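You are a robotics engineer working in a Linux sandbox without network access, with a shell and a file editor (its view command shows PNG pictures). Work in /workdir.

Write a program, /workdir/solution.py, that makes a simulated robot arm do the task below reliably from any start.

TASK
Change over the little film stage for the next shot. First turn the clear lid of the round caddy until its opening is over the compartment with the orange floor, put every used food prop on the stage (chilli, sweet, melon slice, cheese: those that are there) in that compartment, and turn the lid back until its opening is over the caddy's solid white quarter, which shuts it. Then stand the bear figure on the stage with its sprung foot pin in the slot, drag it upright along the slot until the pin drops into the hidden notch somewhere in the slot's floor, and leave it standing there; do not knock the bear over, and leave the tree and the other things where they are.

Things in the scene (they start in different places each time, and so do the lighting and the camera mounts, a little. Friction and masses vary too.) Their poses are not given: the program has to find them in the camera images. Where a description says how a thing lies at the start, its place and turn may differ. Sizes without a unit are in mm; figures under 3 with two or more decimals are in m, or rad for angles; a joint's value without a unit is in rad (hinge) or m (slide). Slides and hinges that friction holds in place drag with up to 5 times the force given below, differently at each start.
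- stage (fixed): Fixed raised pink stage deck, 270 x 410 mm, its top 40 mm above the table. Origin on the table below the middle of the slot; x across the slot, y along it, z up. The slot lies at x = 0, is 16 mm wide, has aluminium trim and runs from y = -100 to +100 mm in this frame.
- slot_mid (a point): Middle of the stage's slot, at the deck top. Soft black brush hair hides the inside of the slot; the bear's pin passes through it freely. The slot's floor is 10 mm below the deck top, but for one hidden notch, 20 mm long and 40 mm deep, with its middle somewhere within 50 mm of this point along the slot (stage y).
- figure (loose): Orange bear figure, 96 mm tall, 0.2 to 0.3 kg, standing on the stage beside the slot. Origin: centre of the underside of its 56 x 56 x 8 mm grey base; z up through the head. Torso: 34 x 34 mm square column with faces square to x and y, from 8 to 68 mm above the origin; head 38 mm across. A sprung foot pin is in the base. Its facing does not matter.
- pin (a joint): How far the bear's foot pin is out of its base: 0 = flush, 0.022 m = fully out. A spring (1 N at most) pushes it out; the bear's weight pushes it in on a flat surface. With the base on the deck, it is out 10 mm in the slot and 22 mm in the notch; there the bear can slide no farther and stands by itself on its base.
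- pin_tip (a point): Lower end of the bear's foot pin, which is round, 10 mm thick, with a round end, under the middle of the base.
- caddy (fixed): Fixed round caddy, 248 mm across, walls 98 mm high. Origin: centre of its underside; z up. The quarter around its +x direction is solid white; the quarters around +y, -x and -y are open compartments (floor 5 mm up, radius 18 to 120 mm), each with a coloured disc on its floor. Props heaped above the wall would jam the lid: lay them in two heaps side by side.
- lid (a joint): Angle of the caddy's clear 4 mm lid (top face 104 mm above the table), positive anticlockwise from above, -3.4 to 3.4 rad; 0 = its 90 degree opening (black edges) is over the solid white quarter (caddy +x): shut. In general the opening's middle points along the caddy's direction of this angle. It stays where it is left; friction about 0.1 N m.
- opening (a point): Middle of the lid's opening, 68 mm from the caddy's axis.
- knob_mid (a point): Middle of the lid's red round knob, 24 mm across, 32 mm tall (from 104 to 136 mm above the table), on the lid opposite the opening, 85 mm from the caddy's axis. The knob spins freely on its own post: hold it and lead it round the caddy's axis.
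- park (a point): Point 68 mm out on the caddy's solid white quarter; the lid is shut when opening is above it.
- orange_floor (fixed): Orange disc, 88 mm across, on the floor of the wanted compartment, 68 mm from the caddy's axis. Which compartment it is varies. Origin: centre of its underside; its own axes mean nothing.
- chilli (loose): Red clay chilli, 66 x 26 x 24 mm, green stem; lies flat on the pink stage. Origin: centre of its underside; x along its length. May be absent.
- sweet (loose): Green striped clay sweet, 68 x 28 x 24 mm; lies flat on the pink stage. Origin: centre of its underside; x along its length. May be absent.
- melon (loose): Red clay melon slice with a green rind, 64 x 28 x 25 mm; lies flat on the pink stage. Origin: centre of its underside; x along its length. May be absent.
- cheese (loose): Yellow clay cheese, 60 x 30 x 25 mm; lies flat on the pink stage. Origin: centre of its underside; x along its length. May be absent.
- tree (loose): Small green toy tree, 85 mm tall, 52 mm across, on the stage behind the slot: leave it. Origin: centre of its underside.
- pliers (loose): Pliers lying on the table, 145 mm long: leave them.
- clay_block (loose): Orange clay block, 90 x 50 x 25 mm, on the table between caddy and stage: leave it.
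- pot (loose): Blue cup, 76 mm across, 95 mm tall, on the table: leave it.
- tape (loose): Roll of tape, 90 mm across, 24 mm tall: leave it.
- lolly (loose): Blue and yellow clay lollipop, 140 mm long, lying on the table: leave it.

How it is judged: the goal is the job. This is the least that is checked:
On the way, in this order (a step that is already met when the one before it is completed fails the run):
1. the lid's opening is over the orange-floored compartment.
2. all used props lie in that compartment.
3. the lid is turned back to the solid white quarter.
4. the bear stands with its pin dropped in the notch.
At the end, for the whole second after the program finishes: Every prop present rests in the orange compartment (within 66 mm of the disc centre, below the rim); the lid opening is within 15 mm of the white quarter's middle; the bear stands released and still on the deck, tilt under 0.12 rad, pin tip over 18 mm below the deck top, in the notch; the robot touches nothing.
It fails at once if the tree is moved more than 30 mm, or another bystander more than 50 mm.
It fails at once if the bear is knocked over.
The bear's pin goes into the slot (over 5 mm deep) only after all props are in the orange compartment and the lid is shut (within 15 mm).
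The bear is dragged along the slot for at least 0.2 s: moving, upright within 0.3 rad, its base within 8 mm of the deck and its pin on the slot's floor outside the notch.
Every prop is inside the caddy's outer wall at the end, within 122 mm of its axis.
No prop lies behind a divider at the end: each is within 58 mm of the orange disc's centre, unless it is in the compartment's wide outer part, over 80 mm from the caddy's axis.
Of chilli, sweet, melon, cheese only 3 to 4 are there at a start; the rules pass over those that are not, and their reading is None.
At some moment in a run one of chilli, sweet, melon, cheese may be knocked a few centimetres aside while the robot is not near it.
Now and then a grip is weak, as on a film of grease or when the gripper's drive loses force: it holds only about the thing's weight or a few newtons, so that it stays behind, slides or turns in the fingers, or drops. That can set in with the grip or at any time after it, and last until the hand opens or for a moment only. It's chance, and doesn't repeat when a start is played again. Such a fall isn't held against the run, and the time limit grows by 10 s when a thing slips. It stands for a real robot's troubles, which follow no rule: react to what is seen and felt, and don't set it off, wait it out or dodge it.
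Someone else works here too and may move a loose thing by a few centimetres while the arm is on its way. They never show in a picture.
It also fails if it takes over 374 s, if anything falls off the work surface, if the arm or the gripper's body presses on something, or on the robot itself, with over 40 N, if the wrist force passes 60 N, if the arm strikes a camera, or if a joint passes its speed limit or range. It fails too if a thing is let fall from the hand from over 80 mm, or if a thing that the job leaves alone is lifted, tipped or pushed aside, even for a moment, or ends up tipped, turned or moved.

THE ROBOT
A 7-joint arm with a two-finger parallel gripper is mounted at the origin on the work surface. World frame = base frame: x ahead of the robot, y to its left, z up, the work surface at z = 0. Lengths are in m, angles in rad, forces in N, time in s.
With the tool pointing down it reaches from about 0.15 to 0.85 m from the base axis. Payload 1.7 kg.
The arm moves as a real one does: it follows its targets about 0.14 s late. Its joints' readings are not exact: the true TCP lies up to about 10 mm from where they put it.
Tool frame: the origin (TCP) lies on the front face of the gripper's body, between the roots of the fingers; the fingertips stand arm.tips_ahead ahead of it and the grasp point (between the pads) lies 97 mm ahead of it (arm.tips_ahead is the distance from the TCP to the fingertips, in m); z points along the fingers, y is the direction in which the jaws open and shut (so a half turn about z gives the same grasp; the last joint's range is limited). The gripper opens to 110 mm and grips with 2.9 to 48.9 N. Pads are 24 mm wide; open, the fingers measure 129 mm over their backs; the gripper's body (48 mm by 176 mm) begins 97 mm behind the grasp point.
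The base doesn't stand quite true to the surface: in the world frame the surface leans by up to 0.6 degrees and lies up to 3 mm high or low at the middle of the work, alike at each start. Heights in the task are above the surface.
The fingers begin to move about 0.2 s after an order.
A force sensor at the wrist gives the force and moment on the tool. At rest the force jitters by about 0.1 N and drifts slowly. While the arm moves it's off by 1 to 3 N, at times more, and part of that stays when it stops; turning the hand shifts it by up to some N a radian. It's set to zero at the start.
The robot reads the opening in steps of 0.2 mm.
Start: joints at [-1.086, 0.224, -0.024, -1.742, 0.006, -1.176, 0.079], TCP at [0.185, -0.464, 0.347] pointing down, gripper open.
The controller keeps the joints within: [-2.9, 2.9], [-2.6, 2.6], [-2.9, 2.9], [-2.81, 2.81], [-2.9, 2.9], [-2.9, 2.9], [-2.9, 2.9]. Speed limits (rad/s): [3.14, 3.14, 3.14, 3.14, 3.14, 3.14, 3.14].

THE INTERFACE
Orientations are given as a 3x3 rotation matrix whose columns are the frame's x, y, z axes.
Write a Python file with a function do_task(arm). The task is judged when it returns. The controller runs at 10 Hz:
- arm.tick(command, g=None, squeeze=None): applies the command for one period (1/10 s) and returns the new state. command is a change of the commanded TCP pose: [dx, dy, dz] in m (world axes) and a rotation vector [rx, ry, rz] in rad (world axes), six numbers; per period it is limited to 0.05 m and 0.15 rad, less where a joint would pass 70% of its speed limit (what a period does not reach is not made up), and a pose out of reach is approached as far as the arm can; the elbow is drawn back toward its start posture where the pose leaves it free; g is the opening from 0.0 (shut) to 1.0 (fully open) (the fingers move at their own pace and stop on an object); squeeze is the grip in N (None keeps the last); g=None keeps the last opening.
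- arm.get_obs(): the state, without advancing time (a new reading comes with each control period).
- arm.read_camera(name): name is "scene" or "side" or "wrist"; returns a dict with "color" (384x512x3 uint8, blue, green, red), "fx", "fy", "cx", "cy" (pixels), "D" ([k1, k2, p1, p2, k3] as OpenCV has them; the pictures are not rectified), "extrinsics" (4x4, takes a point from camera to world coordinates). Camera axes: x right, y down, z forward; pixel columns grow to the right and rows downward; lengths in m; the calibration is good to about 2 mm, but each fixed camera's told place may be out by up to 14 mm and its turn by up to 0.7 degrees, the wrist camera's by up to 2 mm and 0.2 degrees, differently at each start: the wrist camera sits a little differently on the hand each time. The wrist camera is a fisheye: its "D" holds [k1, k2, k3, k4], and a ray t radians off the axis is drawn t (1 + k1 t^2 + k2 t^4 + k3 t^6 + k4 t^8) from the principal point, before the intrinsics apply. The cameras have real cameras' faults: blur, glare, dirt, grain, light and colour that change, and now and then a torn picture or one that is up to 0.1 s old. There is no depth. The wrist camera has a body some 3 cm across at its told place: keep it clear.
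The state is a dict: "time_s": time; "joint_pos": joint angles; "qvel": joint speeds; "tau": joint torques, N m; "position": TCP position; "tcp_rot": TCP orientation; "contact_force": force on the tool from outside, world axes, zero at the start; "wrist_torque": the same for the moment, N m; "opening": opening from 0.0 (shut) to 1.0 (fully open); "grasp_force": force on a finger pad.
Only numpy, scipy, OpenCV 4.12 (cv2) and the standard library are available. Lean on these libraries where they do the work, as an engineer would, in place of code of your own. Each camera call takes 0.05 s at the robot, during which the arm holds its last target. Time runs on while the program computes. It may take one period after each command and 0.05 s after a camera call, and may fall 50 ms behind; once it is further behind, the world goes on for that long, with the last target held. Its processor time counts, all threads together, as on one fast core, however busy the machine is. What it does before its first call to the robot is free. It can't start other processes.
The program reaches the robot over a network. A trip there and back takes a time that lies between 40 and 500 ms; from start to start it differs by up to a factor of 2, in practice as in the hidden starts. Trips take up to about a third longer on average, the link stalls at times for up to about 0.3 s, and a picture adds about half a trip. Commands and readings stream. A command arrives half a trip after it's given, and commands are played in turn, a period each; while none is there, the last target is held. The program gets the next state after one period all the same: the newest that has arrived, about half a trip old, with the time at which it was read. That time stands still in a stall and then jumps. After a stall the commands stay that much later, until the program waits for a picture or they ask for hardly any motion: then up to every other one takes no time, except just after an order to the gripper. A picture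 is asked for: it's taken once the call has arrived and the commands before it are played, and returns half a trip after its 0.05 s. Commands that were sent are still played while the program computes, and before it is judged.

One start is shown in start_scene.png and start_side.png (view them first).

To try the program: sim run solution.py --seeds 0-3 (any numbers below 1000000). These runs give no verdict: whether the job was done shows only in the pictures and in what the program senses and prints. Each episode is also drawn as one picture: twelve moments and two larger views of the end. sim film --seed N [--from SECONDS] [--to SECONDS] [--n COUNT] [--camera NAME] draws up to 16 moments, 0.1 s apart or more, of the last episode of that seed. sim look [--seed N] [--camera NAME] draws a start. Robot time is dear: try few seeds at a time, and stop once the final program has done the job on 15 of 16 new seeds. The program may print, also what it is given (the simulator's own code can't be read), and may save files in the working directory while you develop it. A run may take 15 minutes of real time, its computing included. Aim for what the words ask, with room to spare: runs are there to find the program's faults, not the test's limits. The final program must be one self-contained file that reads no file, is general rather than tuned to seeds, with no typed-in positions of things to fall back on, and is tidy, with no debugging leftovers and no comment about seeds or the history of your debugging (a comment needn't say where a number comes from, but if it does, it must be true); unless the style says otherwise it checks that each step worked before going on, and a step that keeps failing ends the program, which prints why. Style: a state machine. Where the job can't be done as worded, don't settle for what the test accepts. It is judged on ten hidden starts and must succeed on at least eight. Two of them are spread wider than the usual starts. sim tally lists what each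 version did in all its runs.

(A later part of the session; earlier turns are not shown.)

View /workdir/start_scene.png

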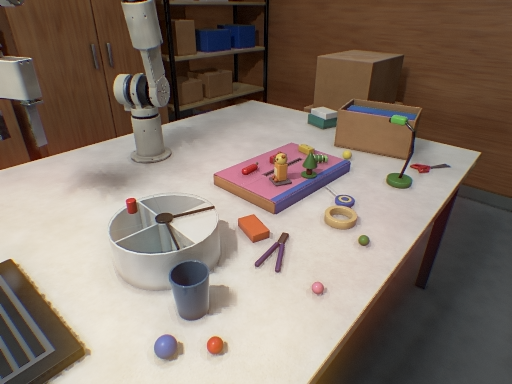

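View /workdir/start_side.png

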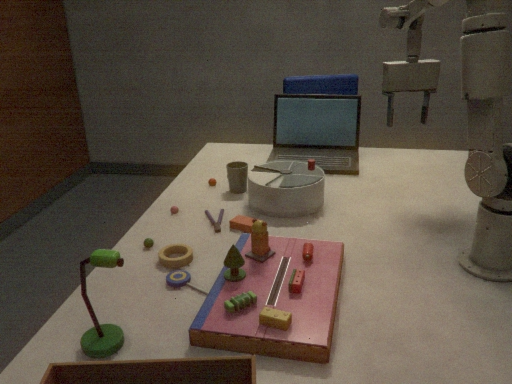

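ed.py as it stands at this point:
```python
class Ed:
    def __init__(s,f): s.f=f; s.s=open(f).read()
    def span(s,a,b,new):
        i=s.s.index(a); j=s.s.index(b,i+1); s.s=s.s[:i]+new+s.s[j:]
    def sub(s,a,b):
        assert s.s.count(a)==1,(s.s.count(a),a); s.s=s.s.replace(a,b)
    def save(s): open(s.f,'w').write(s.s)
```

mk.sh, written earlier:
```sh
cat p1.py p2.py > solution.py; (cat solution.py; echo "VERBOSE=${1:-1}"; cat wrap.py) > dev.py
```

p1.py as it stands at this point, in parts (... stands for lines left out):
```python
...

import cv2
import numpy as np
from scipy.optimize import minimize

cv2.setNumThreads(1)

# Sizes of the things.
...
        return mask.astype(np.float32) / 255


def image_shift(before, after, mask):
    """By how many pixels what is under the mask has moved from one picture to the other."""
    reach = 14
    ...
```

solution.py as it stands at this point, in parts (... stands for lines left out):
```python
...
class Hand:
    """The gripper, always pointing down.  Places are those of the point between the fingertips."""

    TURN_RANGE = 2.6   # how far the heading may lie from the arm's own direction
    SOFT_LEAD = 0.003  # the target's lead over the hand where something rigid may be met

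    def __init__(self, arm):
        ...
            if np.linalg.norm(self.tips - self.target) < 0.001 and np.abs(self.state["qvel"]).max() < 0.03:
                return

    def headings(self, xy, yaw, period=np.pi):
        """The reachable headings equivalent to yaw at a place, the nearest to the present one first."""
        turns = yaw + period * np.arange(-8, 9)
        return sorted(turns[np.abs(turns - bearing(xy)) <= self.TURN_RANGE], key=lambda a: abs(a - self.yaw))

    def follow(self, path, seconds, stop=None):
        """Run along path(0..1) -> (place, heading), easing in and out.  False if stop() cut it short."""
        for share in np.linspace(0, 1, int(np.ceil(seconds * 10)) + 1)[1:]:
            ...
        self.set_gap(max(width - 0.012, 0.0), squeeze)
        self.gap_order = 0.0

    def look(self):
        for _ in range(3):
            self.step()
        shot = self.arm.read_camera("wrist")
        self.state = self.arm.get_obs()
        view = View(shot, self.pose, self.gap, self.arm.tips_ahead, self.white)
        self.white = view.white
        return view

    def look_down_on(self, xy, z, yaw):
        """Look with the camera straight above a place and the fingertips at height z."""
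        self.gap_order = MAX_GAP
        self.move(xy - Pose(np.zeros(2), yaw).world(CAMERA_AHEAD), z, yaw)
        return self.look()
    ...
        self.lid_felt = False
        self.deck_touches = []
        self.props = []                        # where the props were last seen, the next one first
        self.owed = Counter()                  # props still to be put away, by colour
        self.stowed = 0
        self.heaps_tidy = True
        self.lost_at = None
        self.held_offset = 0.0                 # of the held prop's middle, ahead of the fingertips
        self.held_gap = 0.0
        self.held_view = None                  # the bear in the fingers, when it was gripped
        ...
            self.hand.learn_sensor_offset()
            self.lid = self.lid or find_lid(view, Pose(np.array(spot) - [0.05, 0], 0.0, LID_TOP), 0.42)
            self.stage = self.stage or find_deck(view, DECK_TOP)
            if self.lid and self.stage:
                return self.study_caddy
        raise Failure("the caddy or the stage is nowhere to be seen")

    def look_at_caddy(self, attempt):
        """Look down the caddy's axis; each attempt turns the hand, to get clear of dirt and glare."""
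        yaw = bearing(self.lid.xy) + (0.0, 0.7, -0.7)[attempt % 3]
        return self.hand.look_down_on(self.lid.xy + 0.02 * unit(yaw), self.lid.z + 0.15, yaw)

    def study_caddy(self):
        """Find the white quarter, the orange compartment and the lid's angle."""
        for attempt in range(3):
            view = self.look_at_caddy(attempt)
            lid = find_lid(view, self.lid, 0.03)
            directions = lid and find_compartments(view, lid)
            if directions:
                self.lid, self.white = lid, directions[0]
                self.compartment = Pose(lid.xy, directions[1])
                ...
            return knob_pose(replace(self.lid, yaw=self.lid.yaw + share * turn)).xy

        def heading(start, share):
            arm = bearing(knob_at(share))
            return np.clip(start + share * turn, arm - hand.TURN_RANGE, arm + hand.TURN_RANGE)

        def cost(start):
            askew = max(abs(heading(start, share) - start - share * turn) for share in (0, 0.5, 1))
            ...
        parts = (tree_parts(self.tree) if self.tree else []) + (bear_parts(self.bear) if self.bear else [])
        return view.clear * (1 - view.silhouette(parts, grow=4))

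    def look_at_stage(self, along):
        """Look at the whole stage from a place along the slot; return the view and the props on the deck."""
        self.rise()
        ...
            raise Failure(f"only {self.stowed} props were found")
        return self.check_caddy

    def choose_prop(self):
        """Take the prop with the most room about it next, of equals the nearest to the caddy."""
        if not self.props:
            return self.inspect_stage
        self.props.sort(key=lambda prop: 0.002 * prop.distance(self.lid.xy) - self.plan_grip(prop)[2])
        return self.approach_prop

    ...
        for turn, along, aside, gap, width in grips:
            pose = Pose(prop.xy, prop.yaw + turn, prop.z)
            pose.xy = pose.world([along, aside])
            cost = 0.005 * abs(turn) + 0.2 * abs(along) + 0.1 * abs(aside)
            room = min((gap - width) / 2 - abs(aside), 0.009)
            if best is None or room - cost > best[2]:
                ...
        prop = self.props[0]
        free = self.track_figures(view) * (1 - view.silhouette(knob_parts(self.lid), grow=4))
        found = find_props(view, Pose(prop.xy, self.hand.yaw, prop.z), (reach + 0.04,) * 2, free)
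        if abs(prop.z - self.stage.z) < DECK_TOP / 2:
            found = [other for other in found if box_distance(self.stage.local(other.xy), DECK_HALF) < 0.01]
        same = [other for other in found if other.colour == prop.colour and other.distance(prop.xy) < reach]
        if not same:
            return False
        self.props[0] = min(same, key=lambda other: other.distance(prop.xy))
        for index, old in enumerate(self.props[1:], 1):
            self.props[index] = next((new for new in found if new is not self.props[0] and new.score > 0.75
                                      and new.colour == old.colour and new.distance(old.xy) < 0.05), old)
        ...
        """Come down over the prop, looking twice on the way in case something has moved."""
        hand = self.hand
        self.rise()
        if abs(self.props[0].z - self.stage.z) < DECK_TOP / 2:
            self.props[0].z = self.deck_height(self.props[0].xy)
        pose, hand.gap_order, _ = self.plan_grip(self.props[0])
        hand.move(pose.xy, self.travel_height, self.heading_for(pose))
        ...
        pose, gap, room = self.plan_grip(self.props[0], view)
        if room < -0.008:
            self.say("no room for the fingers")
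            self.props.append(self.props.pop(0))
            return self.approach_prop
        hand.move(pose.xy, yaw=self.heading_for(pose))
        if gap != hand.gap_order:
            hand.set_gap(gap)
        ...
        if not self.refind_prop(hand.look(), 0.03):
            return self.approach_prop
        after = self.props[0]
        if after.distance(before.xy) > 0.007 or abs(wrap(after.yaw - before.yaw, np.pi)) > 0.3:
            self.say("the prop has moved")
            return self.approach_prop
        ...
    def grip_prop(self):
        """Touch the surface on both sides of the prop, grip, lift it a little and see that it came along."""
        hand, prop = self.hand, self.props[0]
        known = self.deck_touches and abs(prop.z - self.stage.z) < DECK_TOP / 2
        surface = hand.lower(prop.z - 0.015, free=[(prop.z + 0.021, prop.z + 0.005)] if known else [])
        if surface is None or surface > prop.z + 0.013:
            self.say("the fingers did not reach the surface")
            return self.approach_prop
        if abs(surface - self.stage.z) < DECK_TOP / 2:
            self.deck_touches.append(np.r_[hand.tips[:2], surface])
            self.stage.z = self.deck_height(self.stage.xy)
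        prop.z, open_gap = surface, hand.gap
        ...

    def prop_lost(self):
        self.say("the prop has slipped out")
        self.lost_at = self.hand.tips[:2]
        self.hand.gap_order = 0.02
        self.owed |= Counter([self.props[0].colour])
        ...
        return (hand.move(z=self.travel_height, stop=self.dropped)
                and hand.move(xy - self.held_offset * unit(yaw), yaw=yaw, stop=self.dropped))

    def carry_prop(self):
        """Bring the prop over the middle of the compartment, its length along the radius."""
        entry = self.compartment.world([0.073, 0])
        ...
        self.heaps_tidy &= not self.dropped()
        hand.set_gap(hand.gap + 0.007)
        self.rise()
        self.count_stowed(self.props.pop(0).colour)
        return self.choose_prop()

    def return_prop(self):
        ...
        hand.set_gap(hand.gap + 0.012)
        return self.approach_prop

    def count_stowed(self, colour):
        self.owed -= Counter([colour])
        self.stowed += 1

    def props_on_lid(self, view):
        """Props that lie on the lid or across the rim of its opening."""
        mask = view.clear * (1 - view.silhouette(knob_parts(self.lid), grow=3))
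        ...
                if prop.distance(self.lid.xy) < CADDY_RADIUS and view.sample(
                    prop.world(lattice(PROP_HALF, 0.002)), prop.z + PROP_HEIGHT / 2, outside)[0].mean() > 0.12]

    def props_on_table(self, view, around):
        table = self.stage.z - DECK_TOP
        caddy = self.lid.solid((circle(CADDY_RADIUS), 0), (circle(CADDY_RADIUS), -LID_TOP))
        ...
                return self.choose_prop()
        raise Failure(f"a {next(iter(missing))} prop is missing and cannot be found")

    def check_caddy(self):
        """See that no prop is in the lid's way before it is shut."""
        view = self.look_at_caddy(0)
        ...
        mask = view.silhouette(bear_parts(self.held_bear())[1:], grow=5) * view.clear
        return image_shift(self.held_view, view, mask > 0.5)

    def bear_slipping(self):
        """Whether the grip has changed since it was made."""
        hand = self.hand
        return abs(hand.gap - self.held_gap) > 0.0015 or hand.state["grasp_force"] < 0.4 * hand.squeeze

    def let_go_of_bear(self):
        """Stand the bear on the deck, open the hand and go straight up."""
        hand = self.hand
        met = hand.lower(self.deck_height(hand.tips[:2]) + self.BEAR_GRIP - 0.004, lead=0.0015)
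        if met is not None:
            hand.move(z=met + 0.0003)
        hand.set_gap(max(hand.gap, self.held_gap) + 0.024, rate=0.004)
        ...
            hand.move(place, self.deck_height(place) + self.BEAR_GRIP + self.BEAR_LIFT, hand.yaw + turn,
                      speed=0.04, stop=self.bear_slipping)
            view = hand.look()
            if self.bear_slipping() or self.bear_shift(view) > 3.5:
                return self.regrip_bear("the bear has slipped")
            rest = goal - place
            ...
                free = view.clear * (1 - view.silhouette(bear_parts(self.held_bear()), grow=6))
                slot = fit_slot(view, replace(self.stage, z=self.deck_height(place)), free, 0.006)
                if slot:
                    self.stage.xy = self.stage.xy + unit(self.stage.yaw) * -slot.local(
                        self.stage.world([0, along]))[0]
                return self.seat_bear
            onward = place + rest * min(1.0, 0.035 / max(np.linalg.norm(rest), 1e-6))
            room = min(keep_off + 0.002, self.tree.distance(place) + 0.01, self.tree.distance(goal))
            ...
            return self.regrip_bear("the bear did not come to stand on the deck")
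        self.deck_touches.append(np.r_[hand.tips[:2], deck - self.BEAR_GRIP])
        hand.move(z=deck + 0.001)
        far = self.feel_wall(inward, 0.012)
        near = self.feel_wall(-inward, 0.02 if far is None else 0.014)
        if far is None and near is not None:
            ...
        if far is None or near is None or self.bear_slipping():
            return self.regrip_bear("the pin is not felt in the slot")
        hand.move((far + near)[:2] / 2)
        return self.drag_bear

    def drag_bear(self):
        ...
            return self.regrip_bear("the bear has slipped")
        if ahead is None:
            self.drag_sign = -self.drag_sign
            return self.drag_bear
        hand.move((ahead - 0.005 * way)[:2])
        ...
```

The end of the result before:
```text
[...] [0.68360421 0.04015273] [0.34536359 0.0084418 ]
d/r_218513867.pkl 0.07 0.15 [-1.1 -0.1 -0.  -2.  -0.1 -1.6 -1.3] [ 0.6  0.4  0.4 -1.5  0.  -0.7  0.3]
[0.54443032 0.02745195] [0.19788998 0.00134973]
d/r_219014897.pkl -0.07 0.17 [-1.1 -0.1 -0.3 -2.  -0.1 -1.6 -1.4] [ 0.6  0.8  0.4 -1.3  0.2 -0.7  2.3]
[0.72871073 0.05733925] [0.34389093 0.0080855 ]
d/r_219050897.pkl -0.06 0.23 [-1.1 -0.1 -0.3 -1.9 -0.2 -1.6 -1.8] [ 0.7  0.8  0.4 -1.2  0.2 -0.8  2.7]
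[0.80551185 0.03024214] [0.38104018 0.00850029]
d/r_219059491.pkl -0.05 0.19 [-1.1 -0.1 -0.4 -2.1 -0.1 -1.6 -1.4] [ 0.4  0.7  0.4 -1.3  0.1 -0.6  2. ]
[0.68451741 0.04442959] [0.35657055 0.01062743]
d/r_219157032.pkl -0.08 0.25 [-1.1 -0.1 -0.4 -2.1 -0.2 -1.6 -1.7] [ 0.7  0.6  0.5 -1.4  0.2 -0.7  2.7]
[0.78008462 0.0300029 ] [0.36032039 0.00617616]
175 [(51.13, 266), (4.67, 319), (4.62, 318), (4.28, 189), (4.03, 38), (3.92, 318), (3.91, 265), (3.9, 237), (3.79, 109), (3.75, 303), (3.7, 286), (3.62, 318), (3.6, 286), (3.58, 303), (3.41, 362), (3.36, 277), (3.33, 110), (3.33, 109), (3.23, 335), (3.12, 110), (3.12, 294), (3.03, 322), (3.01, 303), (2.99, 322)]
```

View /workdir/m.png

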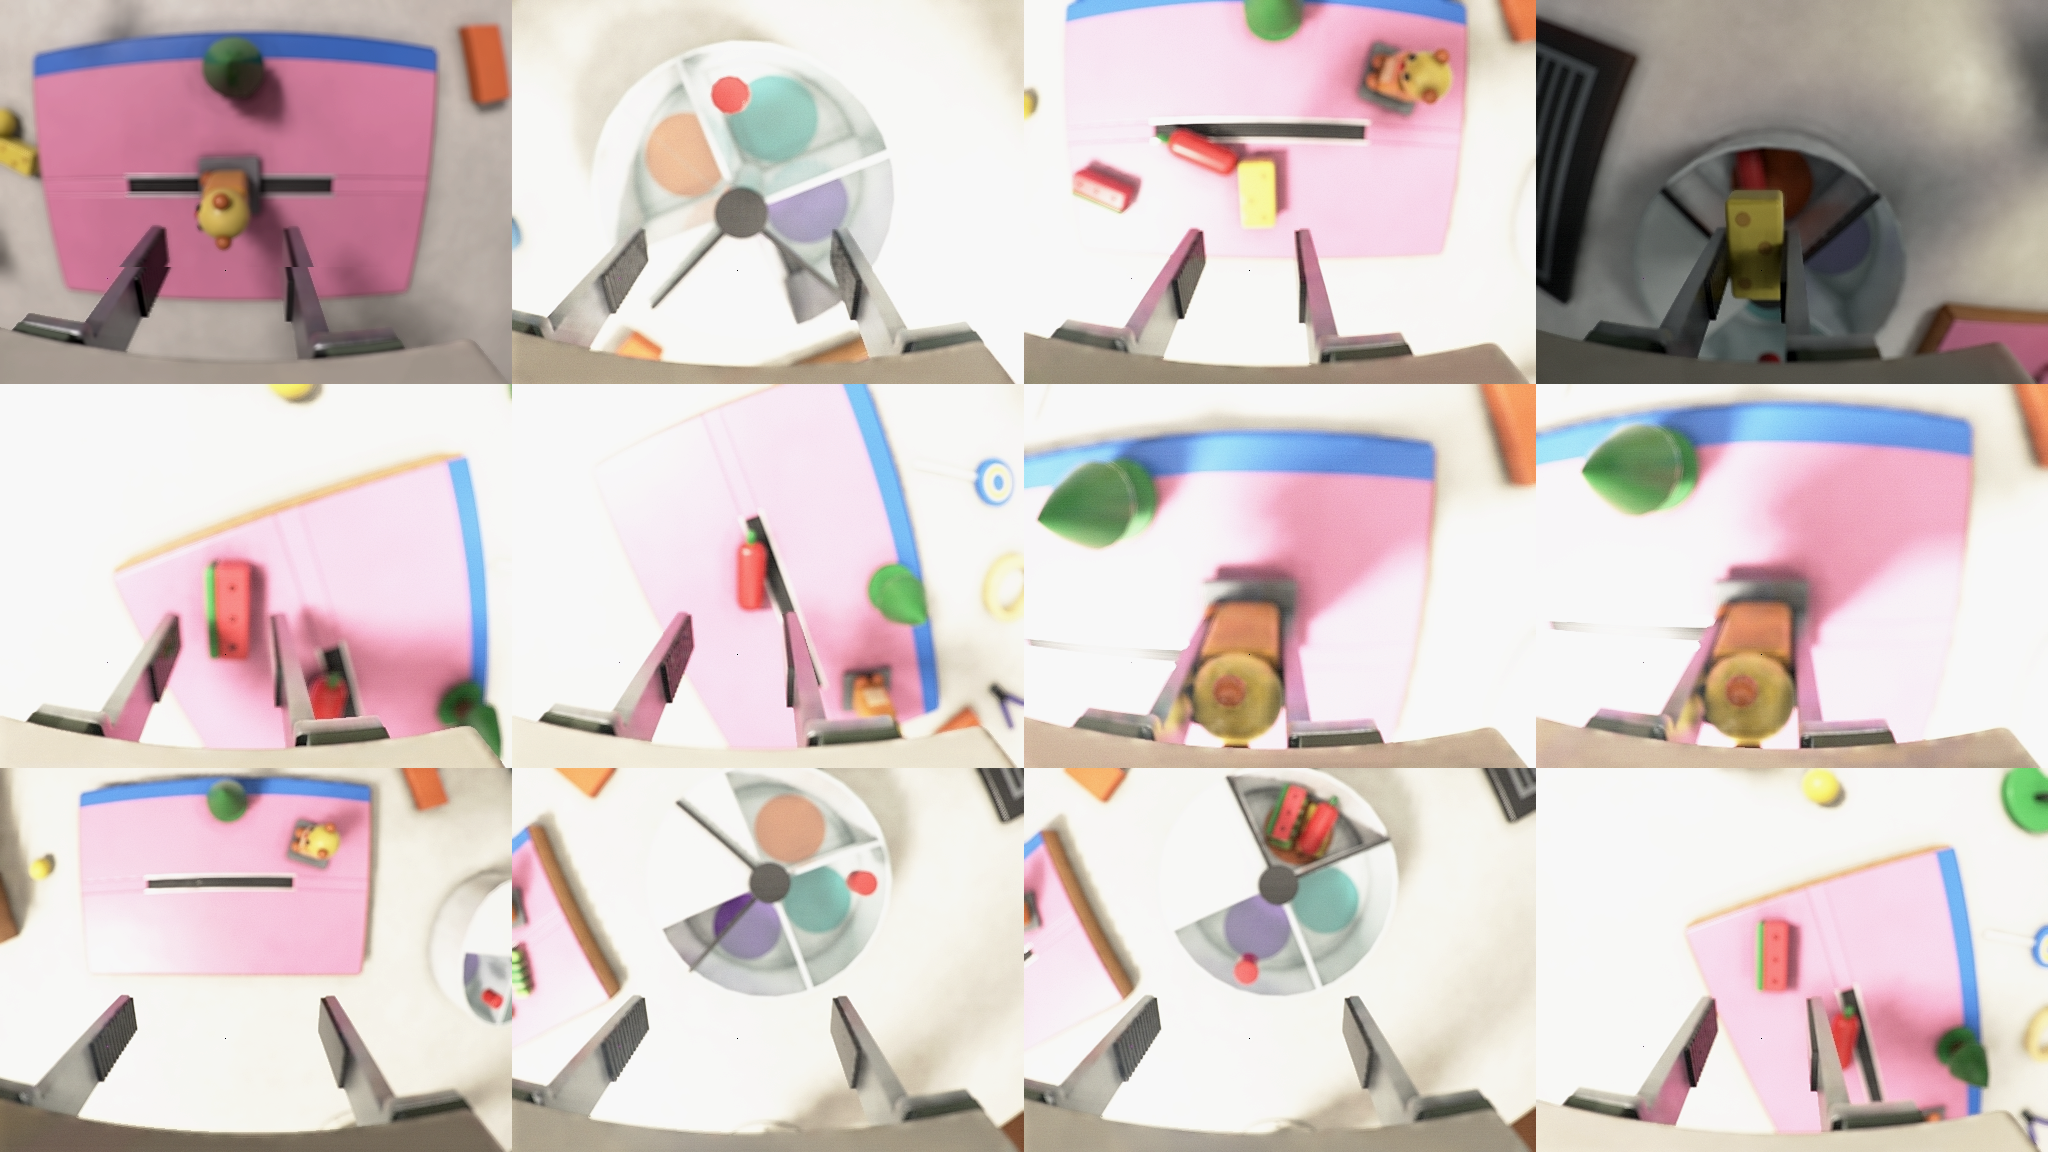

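```bash
cd /workdir; python3 - <<'E'
from ed import Ed
e=Ed('p1.py')
e.sub("from scipy.optimize import minimize\n","from scipy.optimize import minimize\nfrom scipy.spatial import KDTree\n")
e.sub("def image_shift",'''def is_torn(image):
    """Whether the picture jumps between two rows far more than between their neighbours."""
    jumps = (np.diff(cv2.blur(image.astype(np.float32), (5, 1)), axis=0) ** 2).mean(axis=(1, 2)) + 0.01
    return (jumps[2:-2] / np.maximum.reduce([jumps[:-4], jumps[1:-3], jumps[3:-1], jumps[4:]])).max() > 7


def image_shift''')
e.save()
e=Ed('p2.py')
e.sub("    TURN_RANGE = 2.6   # how far the heading may lie from the arm's own direction\n","    TURN_RANGE = 2.6   # how far the heading may lie from the middle of the wrist's range\n")
e.span("    def headings","    def follow",'''    @staticmethod
    def middle_heading(xy):
        return bearing(xy) + 0.09

    def headings(self, xy, yaw, period=np.pi):
        """The headings equivalent to yaw that the wrist allows at a place, nearest first.

        A large turn stops short of the range's ends, so that corrections after it still fit.
        """
        turns = yaw + period * np.arange(-8, 9)
        allowed = self.TURN_RANGE - 0.25 * (np.abs(turns - self.yaw) > 0.4)
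        return sorted(turns[np.abs(turns - self.middle_heading(xy)) <= allowed], key=lambda a: abs(a - self.yaw))

''')
e.span("    def move(","    def feel",'''    def move(self, xy=None, z=None, yaw=None, speed=0.22, bow=np.zeros(2), stop=None):
        """Move in a line, or in an arc whose middle lies `bow` off the line."""
        start, start_yaw = self.target, self.yaw
        shift = np.r_[start[:2] if xy is None else xy, start[2] if z is None else z] - start
        turn = 0.0 if yaw is None else yaw - start_yaw
        swing = bearing(start + shift) - bearing(start)
        length = np.hypot(np.linalg.norm(shift), 2.5 * np.linalg.norm(bow))
        seconds = max(length / speed, 2.5 * np.sqrt(length), abs(turn) / 0.95, abs(turn - swing) / 1.2, 0.1)
        return self.follow(lambda s: (start + s * shift + 4 * s * (1 - s) * at_height(bow, 0.0), start_yaw + s * turn),
                           seconds, stop)

''')
e.span("    def look(self)","        view = View",'''    def look(self):
        for _ in range(3):
            self.step()
        for _ in range(3):
            shot = self.arm.read_camera("wrist")
            if not is_torn(shot["color"]):
                break
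        self.state = self.arm.get_obs()
        if np.linalg.norm(self.tips - self.target) > 0.004 or abs(self.pose.yaw - self.yaw) > 0.03:
            self.settle()  # the arm did not reach its target: go on from where it is
            self.target, self.yaw = self.tips, self.pose.yaw
''')
e.sub("""            arm = bearing(knob_at(share))
            return np.clip(start + share * turn, arm - hand.TURN_RANGE, arm + hand.TURN_RANGE)
""","""            middle = hand.middle_heading(knob_at(share))
            return np.clip(start + share * turn, middle - hand.TURN_RANGE, middle + hand.TURN_RANGE)
""")
e.sub("""        self.owed = Counter()                  # props still to be put away, by colour
""","""        self.missing = []                      # props that are no longer where they were last seen
        self.clutter = np.empty((0, 2))        # points of the things on the table
""")
e.sub("        self.lost_at = None\n","")
e.sub("""            if self.lid and self.stage:
                return self.study_caddy
        raise Failure("the caddy or the stage is nowhere to be seen")
""","""            if self.lid and self.stage:
                return self.study_caddy if self.props else self.take_stock
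        raise Failure("the caddy or the stage is nowhere to be seen")

    def take_stock(self):
        \"\"\"Count the props before anything else, so that one knocked off the stage later is missed.\"\"\"
        for along in (0.05, -0.06):
            view, props = self.look_at_stage(along)
            self.props = max(self.props, props, key=lambda found: sum(prop.score for prop in found))
            table = self.stage.z - DECK_TOP
            places = self.stage.world(lattice((0.25, 0.45), 0.01))
            taken = view.sample(places, table + 0.02, view.coloured * self.table_mask(view))[0] > 0.9
            self.clutter = np.vstack([self.clutter, places[taken]])
        self.say(f"props: {', '.join(prop.colour for prop in self.props)}")
        return self.study_caddy
""")
e.span("    def look_at_stage","    def choose_prop",'''    def table_mask(self, view):
        """Mask of the picture without the caddy, the stage and the figures on it."""
        caddy = self.lid.solid((circle(CADDY_RADIUS), 0), (circle(CADDY_RADIUS), -LID_TOP))
        deck = self.stage.solid((lattice(DECK_HALF + 0.003, 0.03).reshape(-1, 2), 0))
        parts = [caddy, deck] + knob_parts(self.lid) + tree_parts(self.tree) + bear_parts(self.bear)
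        return view.clear * (1 - view.silhouette(parts))

    def look_at_stage(self, along):
        """Look at the whole stage from a place along the slot; return the view and the props on the deck."""
        self.rise()
        first = self.tree is None
        for aside in (0.0, 0.06, -0.06, 0.12, -0.12):
            view = self.hand.look_down_on(self.stage.world([0.025, along + aside]), self.stage.z + 0.27,
                                          self.stage.yaw)
            if first:
                self.stage, self.tree = find_deck(view, self.stage.z) or self.stage, None
            known, self.bear = self.bear, None
            free = self.track_figures(view)
            stage = fit_slot(view, self.stage, free, 0.03 if first else 0.012)
            self.stage = stage or self.stage
            if stage and self.tree and self.bear:
                return view, self.props_on_deck(view, free)
            self.bear = self.bear or known
        raise Failure("the slot, the tree or the standing bear cannot be made out")

    def on_deck(self, prop):
        return abs(prop.z - self.stage.z) < DECK_TOP / 2

    def props_on_deck(self, view, free):
        return [prop for prop in find_props(view, self.stage, DECK_HALF + 0.035, free)
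                if box_distance(self.stage.local(prop.xy), DECK_HALF) < 0.003]

    # ------------------------------------------------------------------------ the props

    def inspect_stage(self):
        """List the props on the deck, from two places if there seem to be none or too few."""
        expected = self.missing + [prop for prop in self.props if prop.score > 0.7]
        side = 0.05 * (-1) ** self.visits["inspect_stage"]
        self.props = self.look_at_stage(side)[1]
        if len(self.props) < max(len(expected), 1):
            self.props = max(self.look_at_stage(-side)[1], self.props, key=len)
        for prop in self.props[:len(expected)]:
            known = min(expected, key=lambda old: old.distance(prop.xy) + (old.colour != prop.colour))
            prop.score = max(prop.score, known.score)
            expected = [old for old in expected if old is not known]
        self.missing = expected
        self.say(f"{len(self.props)} on the stage, {len(self.missing)} missing, {self.stowed} put away")
        if self.missing:
            return self.search_prop
        if self.props:
            return self.choose_prop()
        if self.stowed < 3:
            raise Failure(f"only {self.stowed} props were found")
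        return self.check_caddy

''')
e.sub("""        if not self.props:
            return self.inspect_stage
        self.props.sort""","""        if self.missing or not self.props:
            return self.inspect_stage
        self.props.sort""")
e.span("        if abs(prop.z - self.stage.z) < DECK_TOP / 2:\n            found","        for index, old",'''        if self.on_deck(prop):
            found = [new for new in found if box_distance(self.stage.local(new.xy), DECK_HALF) < 0.005]
        same = [new for new in found if new.distance(prop.xy) < (reach if new.colour == prop.colour else 0.015)]
        if not same:
            return False
        self.props[0] = min(same, key=lambda new: new.distance(prop.xy))
        self.props[0].score = max(prop.score, self.props[0].score)
''')
e.sub("        if abs(self.props[0].z - self.stage.z) < DECK_TOP / 2:\n","        if self.on_deck(self.props[0]):\n")
e.sub("self.deck_touches and abs(prop.z - self.stage.z) < DECK_TOP / 2","self.deck_touches and self.on_deck(prop)")
e.sub("        if abs(surface - self.stage.z) < DECK_TOP / 2:\n","        if self.on_deck(prop):\n")
e.sub("after.distance(before.xy) > 0.007","after.distance(before.xy) > 0.008")
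e.sub("cost = 0.005 * abs(turn)","cost = 0.008 * min(abs(turn), 1.0)")
e.span("        self.lost_at = self.hand","    def carry_prop",'''        self.missing.append(replace(self.props.pop(0), xy=self.hand.tips[:2], score=1.0))
        self.hand.gap_order = 0.02
        return self.inspect_stage

    def carry_to(self, xy, yaw):
        """Carry the prop to a place on the arc that passes over the fewest things."""
        hand = self.hand
        start, goal = hand.target[:2], xy - self.held_offset * unit(yaw)
        things = KDTree(np.vstack([self.clutter, self.tree.xy + circle(TREE_RADIUS), self.bear.xy + circle(BASE_HALF)]))
        shares = np.linspace(0, 1, 21)[:, None]

        def risk(bow):
            path = start + shares * (goal - start) + 4 * shares * (1 - shares) * bow
            exposure = np.clip(1 - things.query(path)[0] / 0.06, 0, 1).mean()
            return exposure + 0.5 * np.linalg.norm(bow) + (np.linalg.norm(path[10]) < 0.3)

        sideways = unit(bearing(goal - start) + np.pi / 2)
        bow = min((size * sideways for size in np.linspace(-0.15, 0.15, 11)), key=risk)
        return (hand.move(z=self.travel_height, stop=self.dropped)
                and hand.move(goal, yaw=yaw, bow=bow, stop=self.dropped))

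''')
e.sub("        self.count_stowed(self.props.pop(0).colour)\n","        self.props.pop(0)\n        self.stowed += 1\n")
e.span("    def count_stowed","    def props_on_lid","")
e.span("    def props_on_table","    def check_caddy",'''    def props_on_table(self, view, lost):
        """What lies on the table near a lost prop's last place and has its colour and size."""
        found = find_props(view, Pose(lost.xy, 0.0, self.stage.z - DECK_TOP), (0.25, 0.25), self.table_mask(view))
        return [prop for prop in found if prop.score > 0.65 and 0.0011 < prop.area < 0.003
                and (prop.colour == lost.colour or (lost.colour, prop.colour) == ("red", "green")
                     and prop.distance(lost.xy) < 0.15)]

    def search_prop(self):
        """Look for a missing prop on the lid, the deck and the table, and else in the compartment."""
        lost = self.missing.pop()
        at_caddy = self.lid.distance(lost.xy) < CADDY_RADIUS + 0.03
        spots = [self.lid.xy if at_caddy else lost.xy] + list(lost.xy + circle(0.15, 5)) + [self.lid.xy]
        for index, spot in enumerate(spots):
            place = spot * np.clip(np.linalg.norm(spot), 0.33, 0.8) / np.linalg.norm(spot)
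            view = self.hand.look_down_on(place + 0.03 * unit(bearing(place)), self.lid.z + 0.18, bearing(place))
            new_on_deck = [prop for prop in self.props_on_deck(view, self.track_figures(view)) if prop.score > 0.6
                           and all(prop.distance(old.xy) > 0.025 for old in self.props)]
            on_lid = self.props_on_lid(view) if spot is self.lid.xy else []
            found = on_lid or new_on_deck or self.props_on_table(view, lost)
            if found:
                self.props.insert(0, replace(min(found, key=lambda prop: prop.distance(lost.xy)), score=1.0))
                return self.approach_prop
            fell_in = index or self.in_opening(lost.xy)
            if spot is self.lid.xy and fell_in and self.shows_in_compartment(view, lost.colour):
                self.say("the missing prop lies in the compartment")
                self.stowed += 1
                self.heaps_tidy = False
                return self.choose_prop()
        raise Failure(f"a {lost.colour} prop is missing and cannot be found")

    def in_opening(self, xy):
        out, aside = self.compartment.local(xy)
        return out > abs(aside) and self.lid.distance(xy) < CADDY_RADIUS

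    def shows_in_compartment(self, view, colour):
        inside = self.compartment.world(lattice((0.04, 0.04), 0.002) + [0.075, 0])
        return view.sample(inside, self.lid.z - LID_TOP + 0.03, getattr(view, colour))[0].mean() > 0.05

''')
e.span("    def bear_slipping","    def let_go_of_bear",'''    def bear_slipping(self):
        """Whether the fingers feel that the grip has changed since it was made."""
        hand = self.hand
        return abs(hand.gap - self.held_gap) > 0.0015 or hand.state["grasp_force"] < 0.4 * hand.squeeze

    def bear_slipped(self, view):
        """Whether the fingers, or this view and a second one, tell of a slip."""
        return self.bear_slipping() or (self.bear_shift(view) > 3.5 and self.bear_shift(self.hand.look()) > 3.5)

''')
e.sub("if self.bear_slipping() or self.bear_shift(view) > 3.5:","if self.bear_slipped(view):")
e.sub("""                    self.stage.xy = self.stage.xy + unit(self.stage.yaw) * -slot.local(
                        self.stage.world([0, along]))[0]
""","""                    error = slot.local(self.stage.world([0, along]))[0]
                    self.stage.xy = self.stage.world([-np.clip(error, -0.004, 0.004), 0])
""")
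e.span("        far = self.feel_wall(inward, 0.012)","        return self.drag_bear",'''        far = self.feel_wall(inward, 0.008)
        if far is None and not self.bear_slipped(hand.look()):
            far = self.feel_wall(inward, 0.006)
        near = None if far is None else self.feel_wall(-inward, 0.010)
        if near is None:
            return self.regrip_bear("the pin is not felt in the slot")
        hand.move((far + near)[:2] / 2)
        if self.bear_slipping():
            return self.regrip_bear("the bear has slipped")
''')
e.save()
E
sh mk.sh; sim run dev.py --seeds 3,5,6,7 | grep -v '^ *\. feel'
```

```text
seed 3: ran (244.84 s, 1.9 s of it while the program computed)
  peaks (forces smoothed over 0.04 s; joint_speed as a share of its limit): {'wrist_N': 22.77, 'joint_speed': 0.45}; upsets: ['cheese knocked at 32.3 s']
  printed:
       0.0 s  survey
       3.4 s  take_stock
       7.6 s  props: red, yellow, green, red
       7.6 s  study_caddy
      10.6 s  measure_axis
      18.4 s  turn_lid
               . grip 23.8 12.0
      35.0 s  check_lid
      36.6 s  the lid is 2.2 degrees from its goal
      36.6 s  inspect_stage
      41.4 s  3 on the stage, 1 missing, 0 put away
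      41.4 s  search_prop
      43.1 s  approach_prop
      47.6 s  grip_prop
               . grip 31.6 14.0
               . prop_in_hand 2.3
      59.5 s  carry_prop
      64.2 s  lay_prop
      74.2 s  approach_prop
      79.0 s  grip_prop
               . grip 26.0 15.0
               . prop_in_hand 0.0
      91.2 s  carry_prop
      93.9 s  lay_prop
     105.2 s  approach_prop
     110.2 s  grip_prop
               . grip 28.0 15.0
               . prop_in_hand 1.4
     118.7 s  carry_prop
     121.6 s  lay_prop
     132.6 s  approach_prop
     138.9 s  grip_prop
               . grip 26.7 15.0
               . prop_in_hand 2.8
     147.1 s  carry_prop
     151.3 s  lay_prop
     163.6 s  inspect_stage
     169.4 s  0 on the stage, 0 missing, 4 put away
     169.4 s  check_caddy
     172.5 s  turn_lid
               . grip 23.8 12.0
     184.7 s  check_lid
     187.1 s  the lid is -1.3 degrees from its goal
     187.1 s  approach_bear
     192.5 s  grip_bear
               . grip 33.8 31.3
     206.3 s  carry_bear
               . bear_shift 0.0
               . bear_shift 1.0
               . bear_shift 1.0
     210.5 s  seat_bear
     222.2 s  drag_bear
     237.2 s  the pin is caught, with 11 mm of play
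     237.4 s  release_bear
     243.2 s  done: the props are shut away and the bear stands in the notch
    d/r_219777253.pkl
seed 5: ran (196.15 s, 1.41 s of it while the program computed)
  peaks (forces smoothed over 0.04 s; joint_speed as a share of its limit): {'wrist_N': 22.06, 'joint_speed': 0.47}; upsets: ['melon knocked at 54.3 s']
  printed:
       0.0 s  survey
       3.4 s  take_stock
       7.2 s  props: red, green, red
       7.2 s  study_caddy
       9.9 s  measure_axis
      17.3 s  turn_lid
               . grip 23.8 12.0
      29.4 s  check_lid
      30.9 s  the lid is -0.7 degrees from its goal
      30.9 s  inspect_stage
      33.4 s  3 on the stage, 0 missing, 0 put away
      33.4 s  approach_prop
      37.2 s  grip_prop
               . grip 28.0 14.8
               . prop_in_hand 1.7
      45.7 s  carry_prop
      48.4 s  lay_prop
      56.3 s  approach_prop
      61.1 s  grip_prop
               . grip 26.0 6.7
               . prop_in_hand -0.4
      70.7 s  the prop is not held well
      71.8 s  approach_prop
      75.2 s  grip_prop
               . grip 26.0 14.9
               . prop_in_hand -0.4
      82.1 s  carry_prop
      85.3 s  lay_prop
      95.2 s  approach_prop
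     101.8 s  grip_prop
               . grip 27.0 15.0
               . prop_in_hand 2.1
     110.0 s  carry_prop
     113.9 s  lay_prop
     123.4 s  inspect_stage
     128.8 s  0 on the stage, 0 missing, 3 put away
     128.8 s  check_caddy
     131.4 s  turn_lid
               . grip 23.8 12.0
     143.5 s  check_lid
     145.6 s  the lid is -0.2 degrees from its goal
     145.6 s  approach_bear
     150.7 s  grip_bear
               . grip 33.8 30.0
     162.5 s  carry_bear
               . bear_shift 0.0
               . bear_shift 0.0
               . bear_shift 0.0
     166.2 s  seat_bear
     175.8 s  drag_bear
     189.4 s  the pin is caught, with 11 mm of play
     189.6 s  release_bear
     194.7 s  done: the props are shut away and the bear stands in the notch
    d/r_219713325.pkl
seed 6: ran (208.29 s, 1.85 s of it while the program computed)
  peaks (forces smoothed over 0.04 s; joint_speed as a share of its limit): {'wrist_N': 23.06, 'joint_speed': 0.43}; upsets: ['sweet knocked at 19.1 s']
  printed:
       0.0 s  survey
       3.4 s  take_stock
       7.7 s  props: yellow, red, green
       7.7 s  study_caddy
      10.7 s  measure_axis
      18.4 s  turn_lid
               . grip 23.8 12.0
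      37.5 s  check_lid
      39.5 s  the lid is 2.7 degrees from its goal
      39.5 s  inspect_stage
      42.4 s  3 on the stage, 0 missing, 0 put away
      42.4 s  approach_prop
      46.6 s  grip_prop
               . grip 30.4 14.6
               . prop_in_hand 1.2
      57.7 s  carry_prop
      60.2 s  lay_prop
      69.5 s  approach_prop
      74.8 s  grip_prop
               . grip 27.7 14.4
               . prop_in_hand 3.5
      83.7 s  carry_prop
      86.7 s  lay_prop
      98.4 s  approach_prop
     103.8 s  grip_prop
               . grip 28.0 15.0
               . prop_in_hand 0.5
     111.3 s  carry_prop
     114.8 s  lay_prop
     125.6 s  inspect_stage
     130.7 s  0 on the stage, 0 missing, 3 put away
     130.7 s  check_caddy
     133.7 s  turn_lid
               . grip 23.8 12.0
     148.3 s  check_lid
     152.1 s  the lid is 0.7 degrees from its goal
     152.1 s  approach_bear
     157.8 s  grip_bear
               . grip 33.8 29.6
     169.5 s  carry_bear
               . bear_shift 1.0
               . bear_shift 1.0
               . bear_shift 1.0
               . bear_shift 0.0
     175.0 s  seat_bear
     186.8 s  drag_bear
     201.1 s  the pin is caught, with 11 mm of play
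     201.3 s  release_bear
     206.7 s  done: the props are shut away and the bear stands in the notch
    d/r_219726660.pkl
seed 7: ran (52.46 s, 0.52 s of it while the program computed)
  peaks (forces smoothed over 0.04 s; joint_speed as a share of its limit): {'wrist_N': 1.81, 'joint_speed': 0.41}; upsets: ['sweet knocked at 29.2 s']
  printed:
       0.0 s  survey
       3.4 s  take_stock
       7.3 s  props: red, yellow, green, red
       7.3 s  study_caddy
      10.0 s  measure_axis
      17.6 s  measure_axis
      25.9 s  measure_axis
      34.2 s  measure_axis
      42.5 s  measure_axis
      51.0 s  stopped: the step 'measure_axis' keeps failing
    d/r_219441422.pkl
seed 3 drawn, picture: /workdir/pics/film_20_3.png
seed 5 drawn, picture: /workdir/pics/film_20_5.png
seed 6 drawn, picture: /workdir/pics/film_20_6.png
seed 7 drawn, picture: /workdir/pics/film_20_7.png
4 run
```

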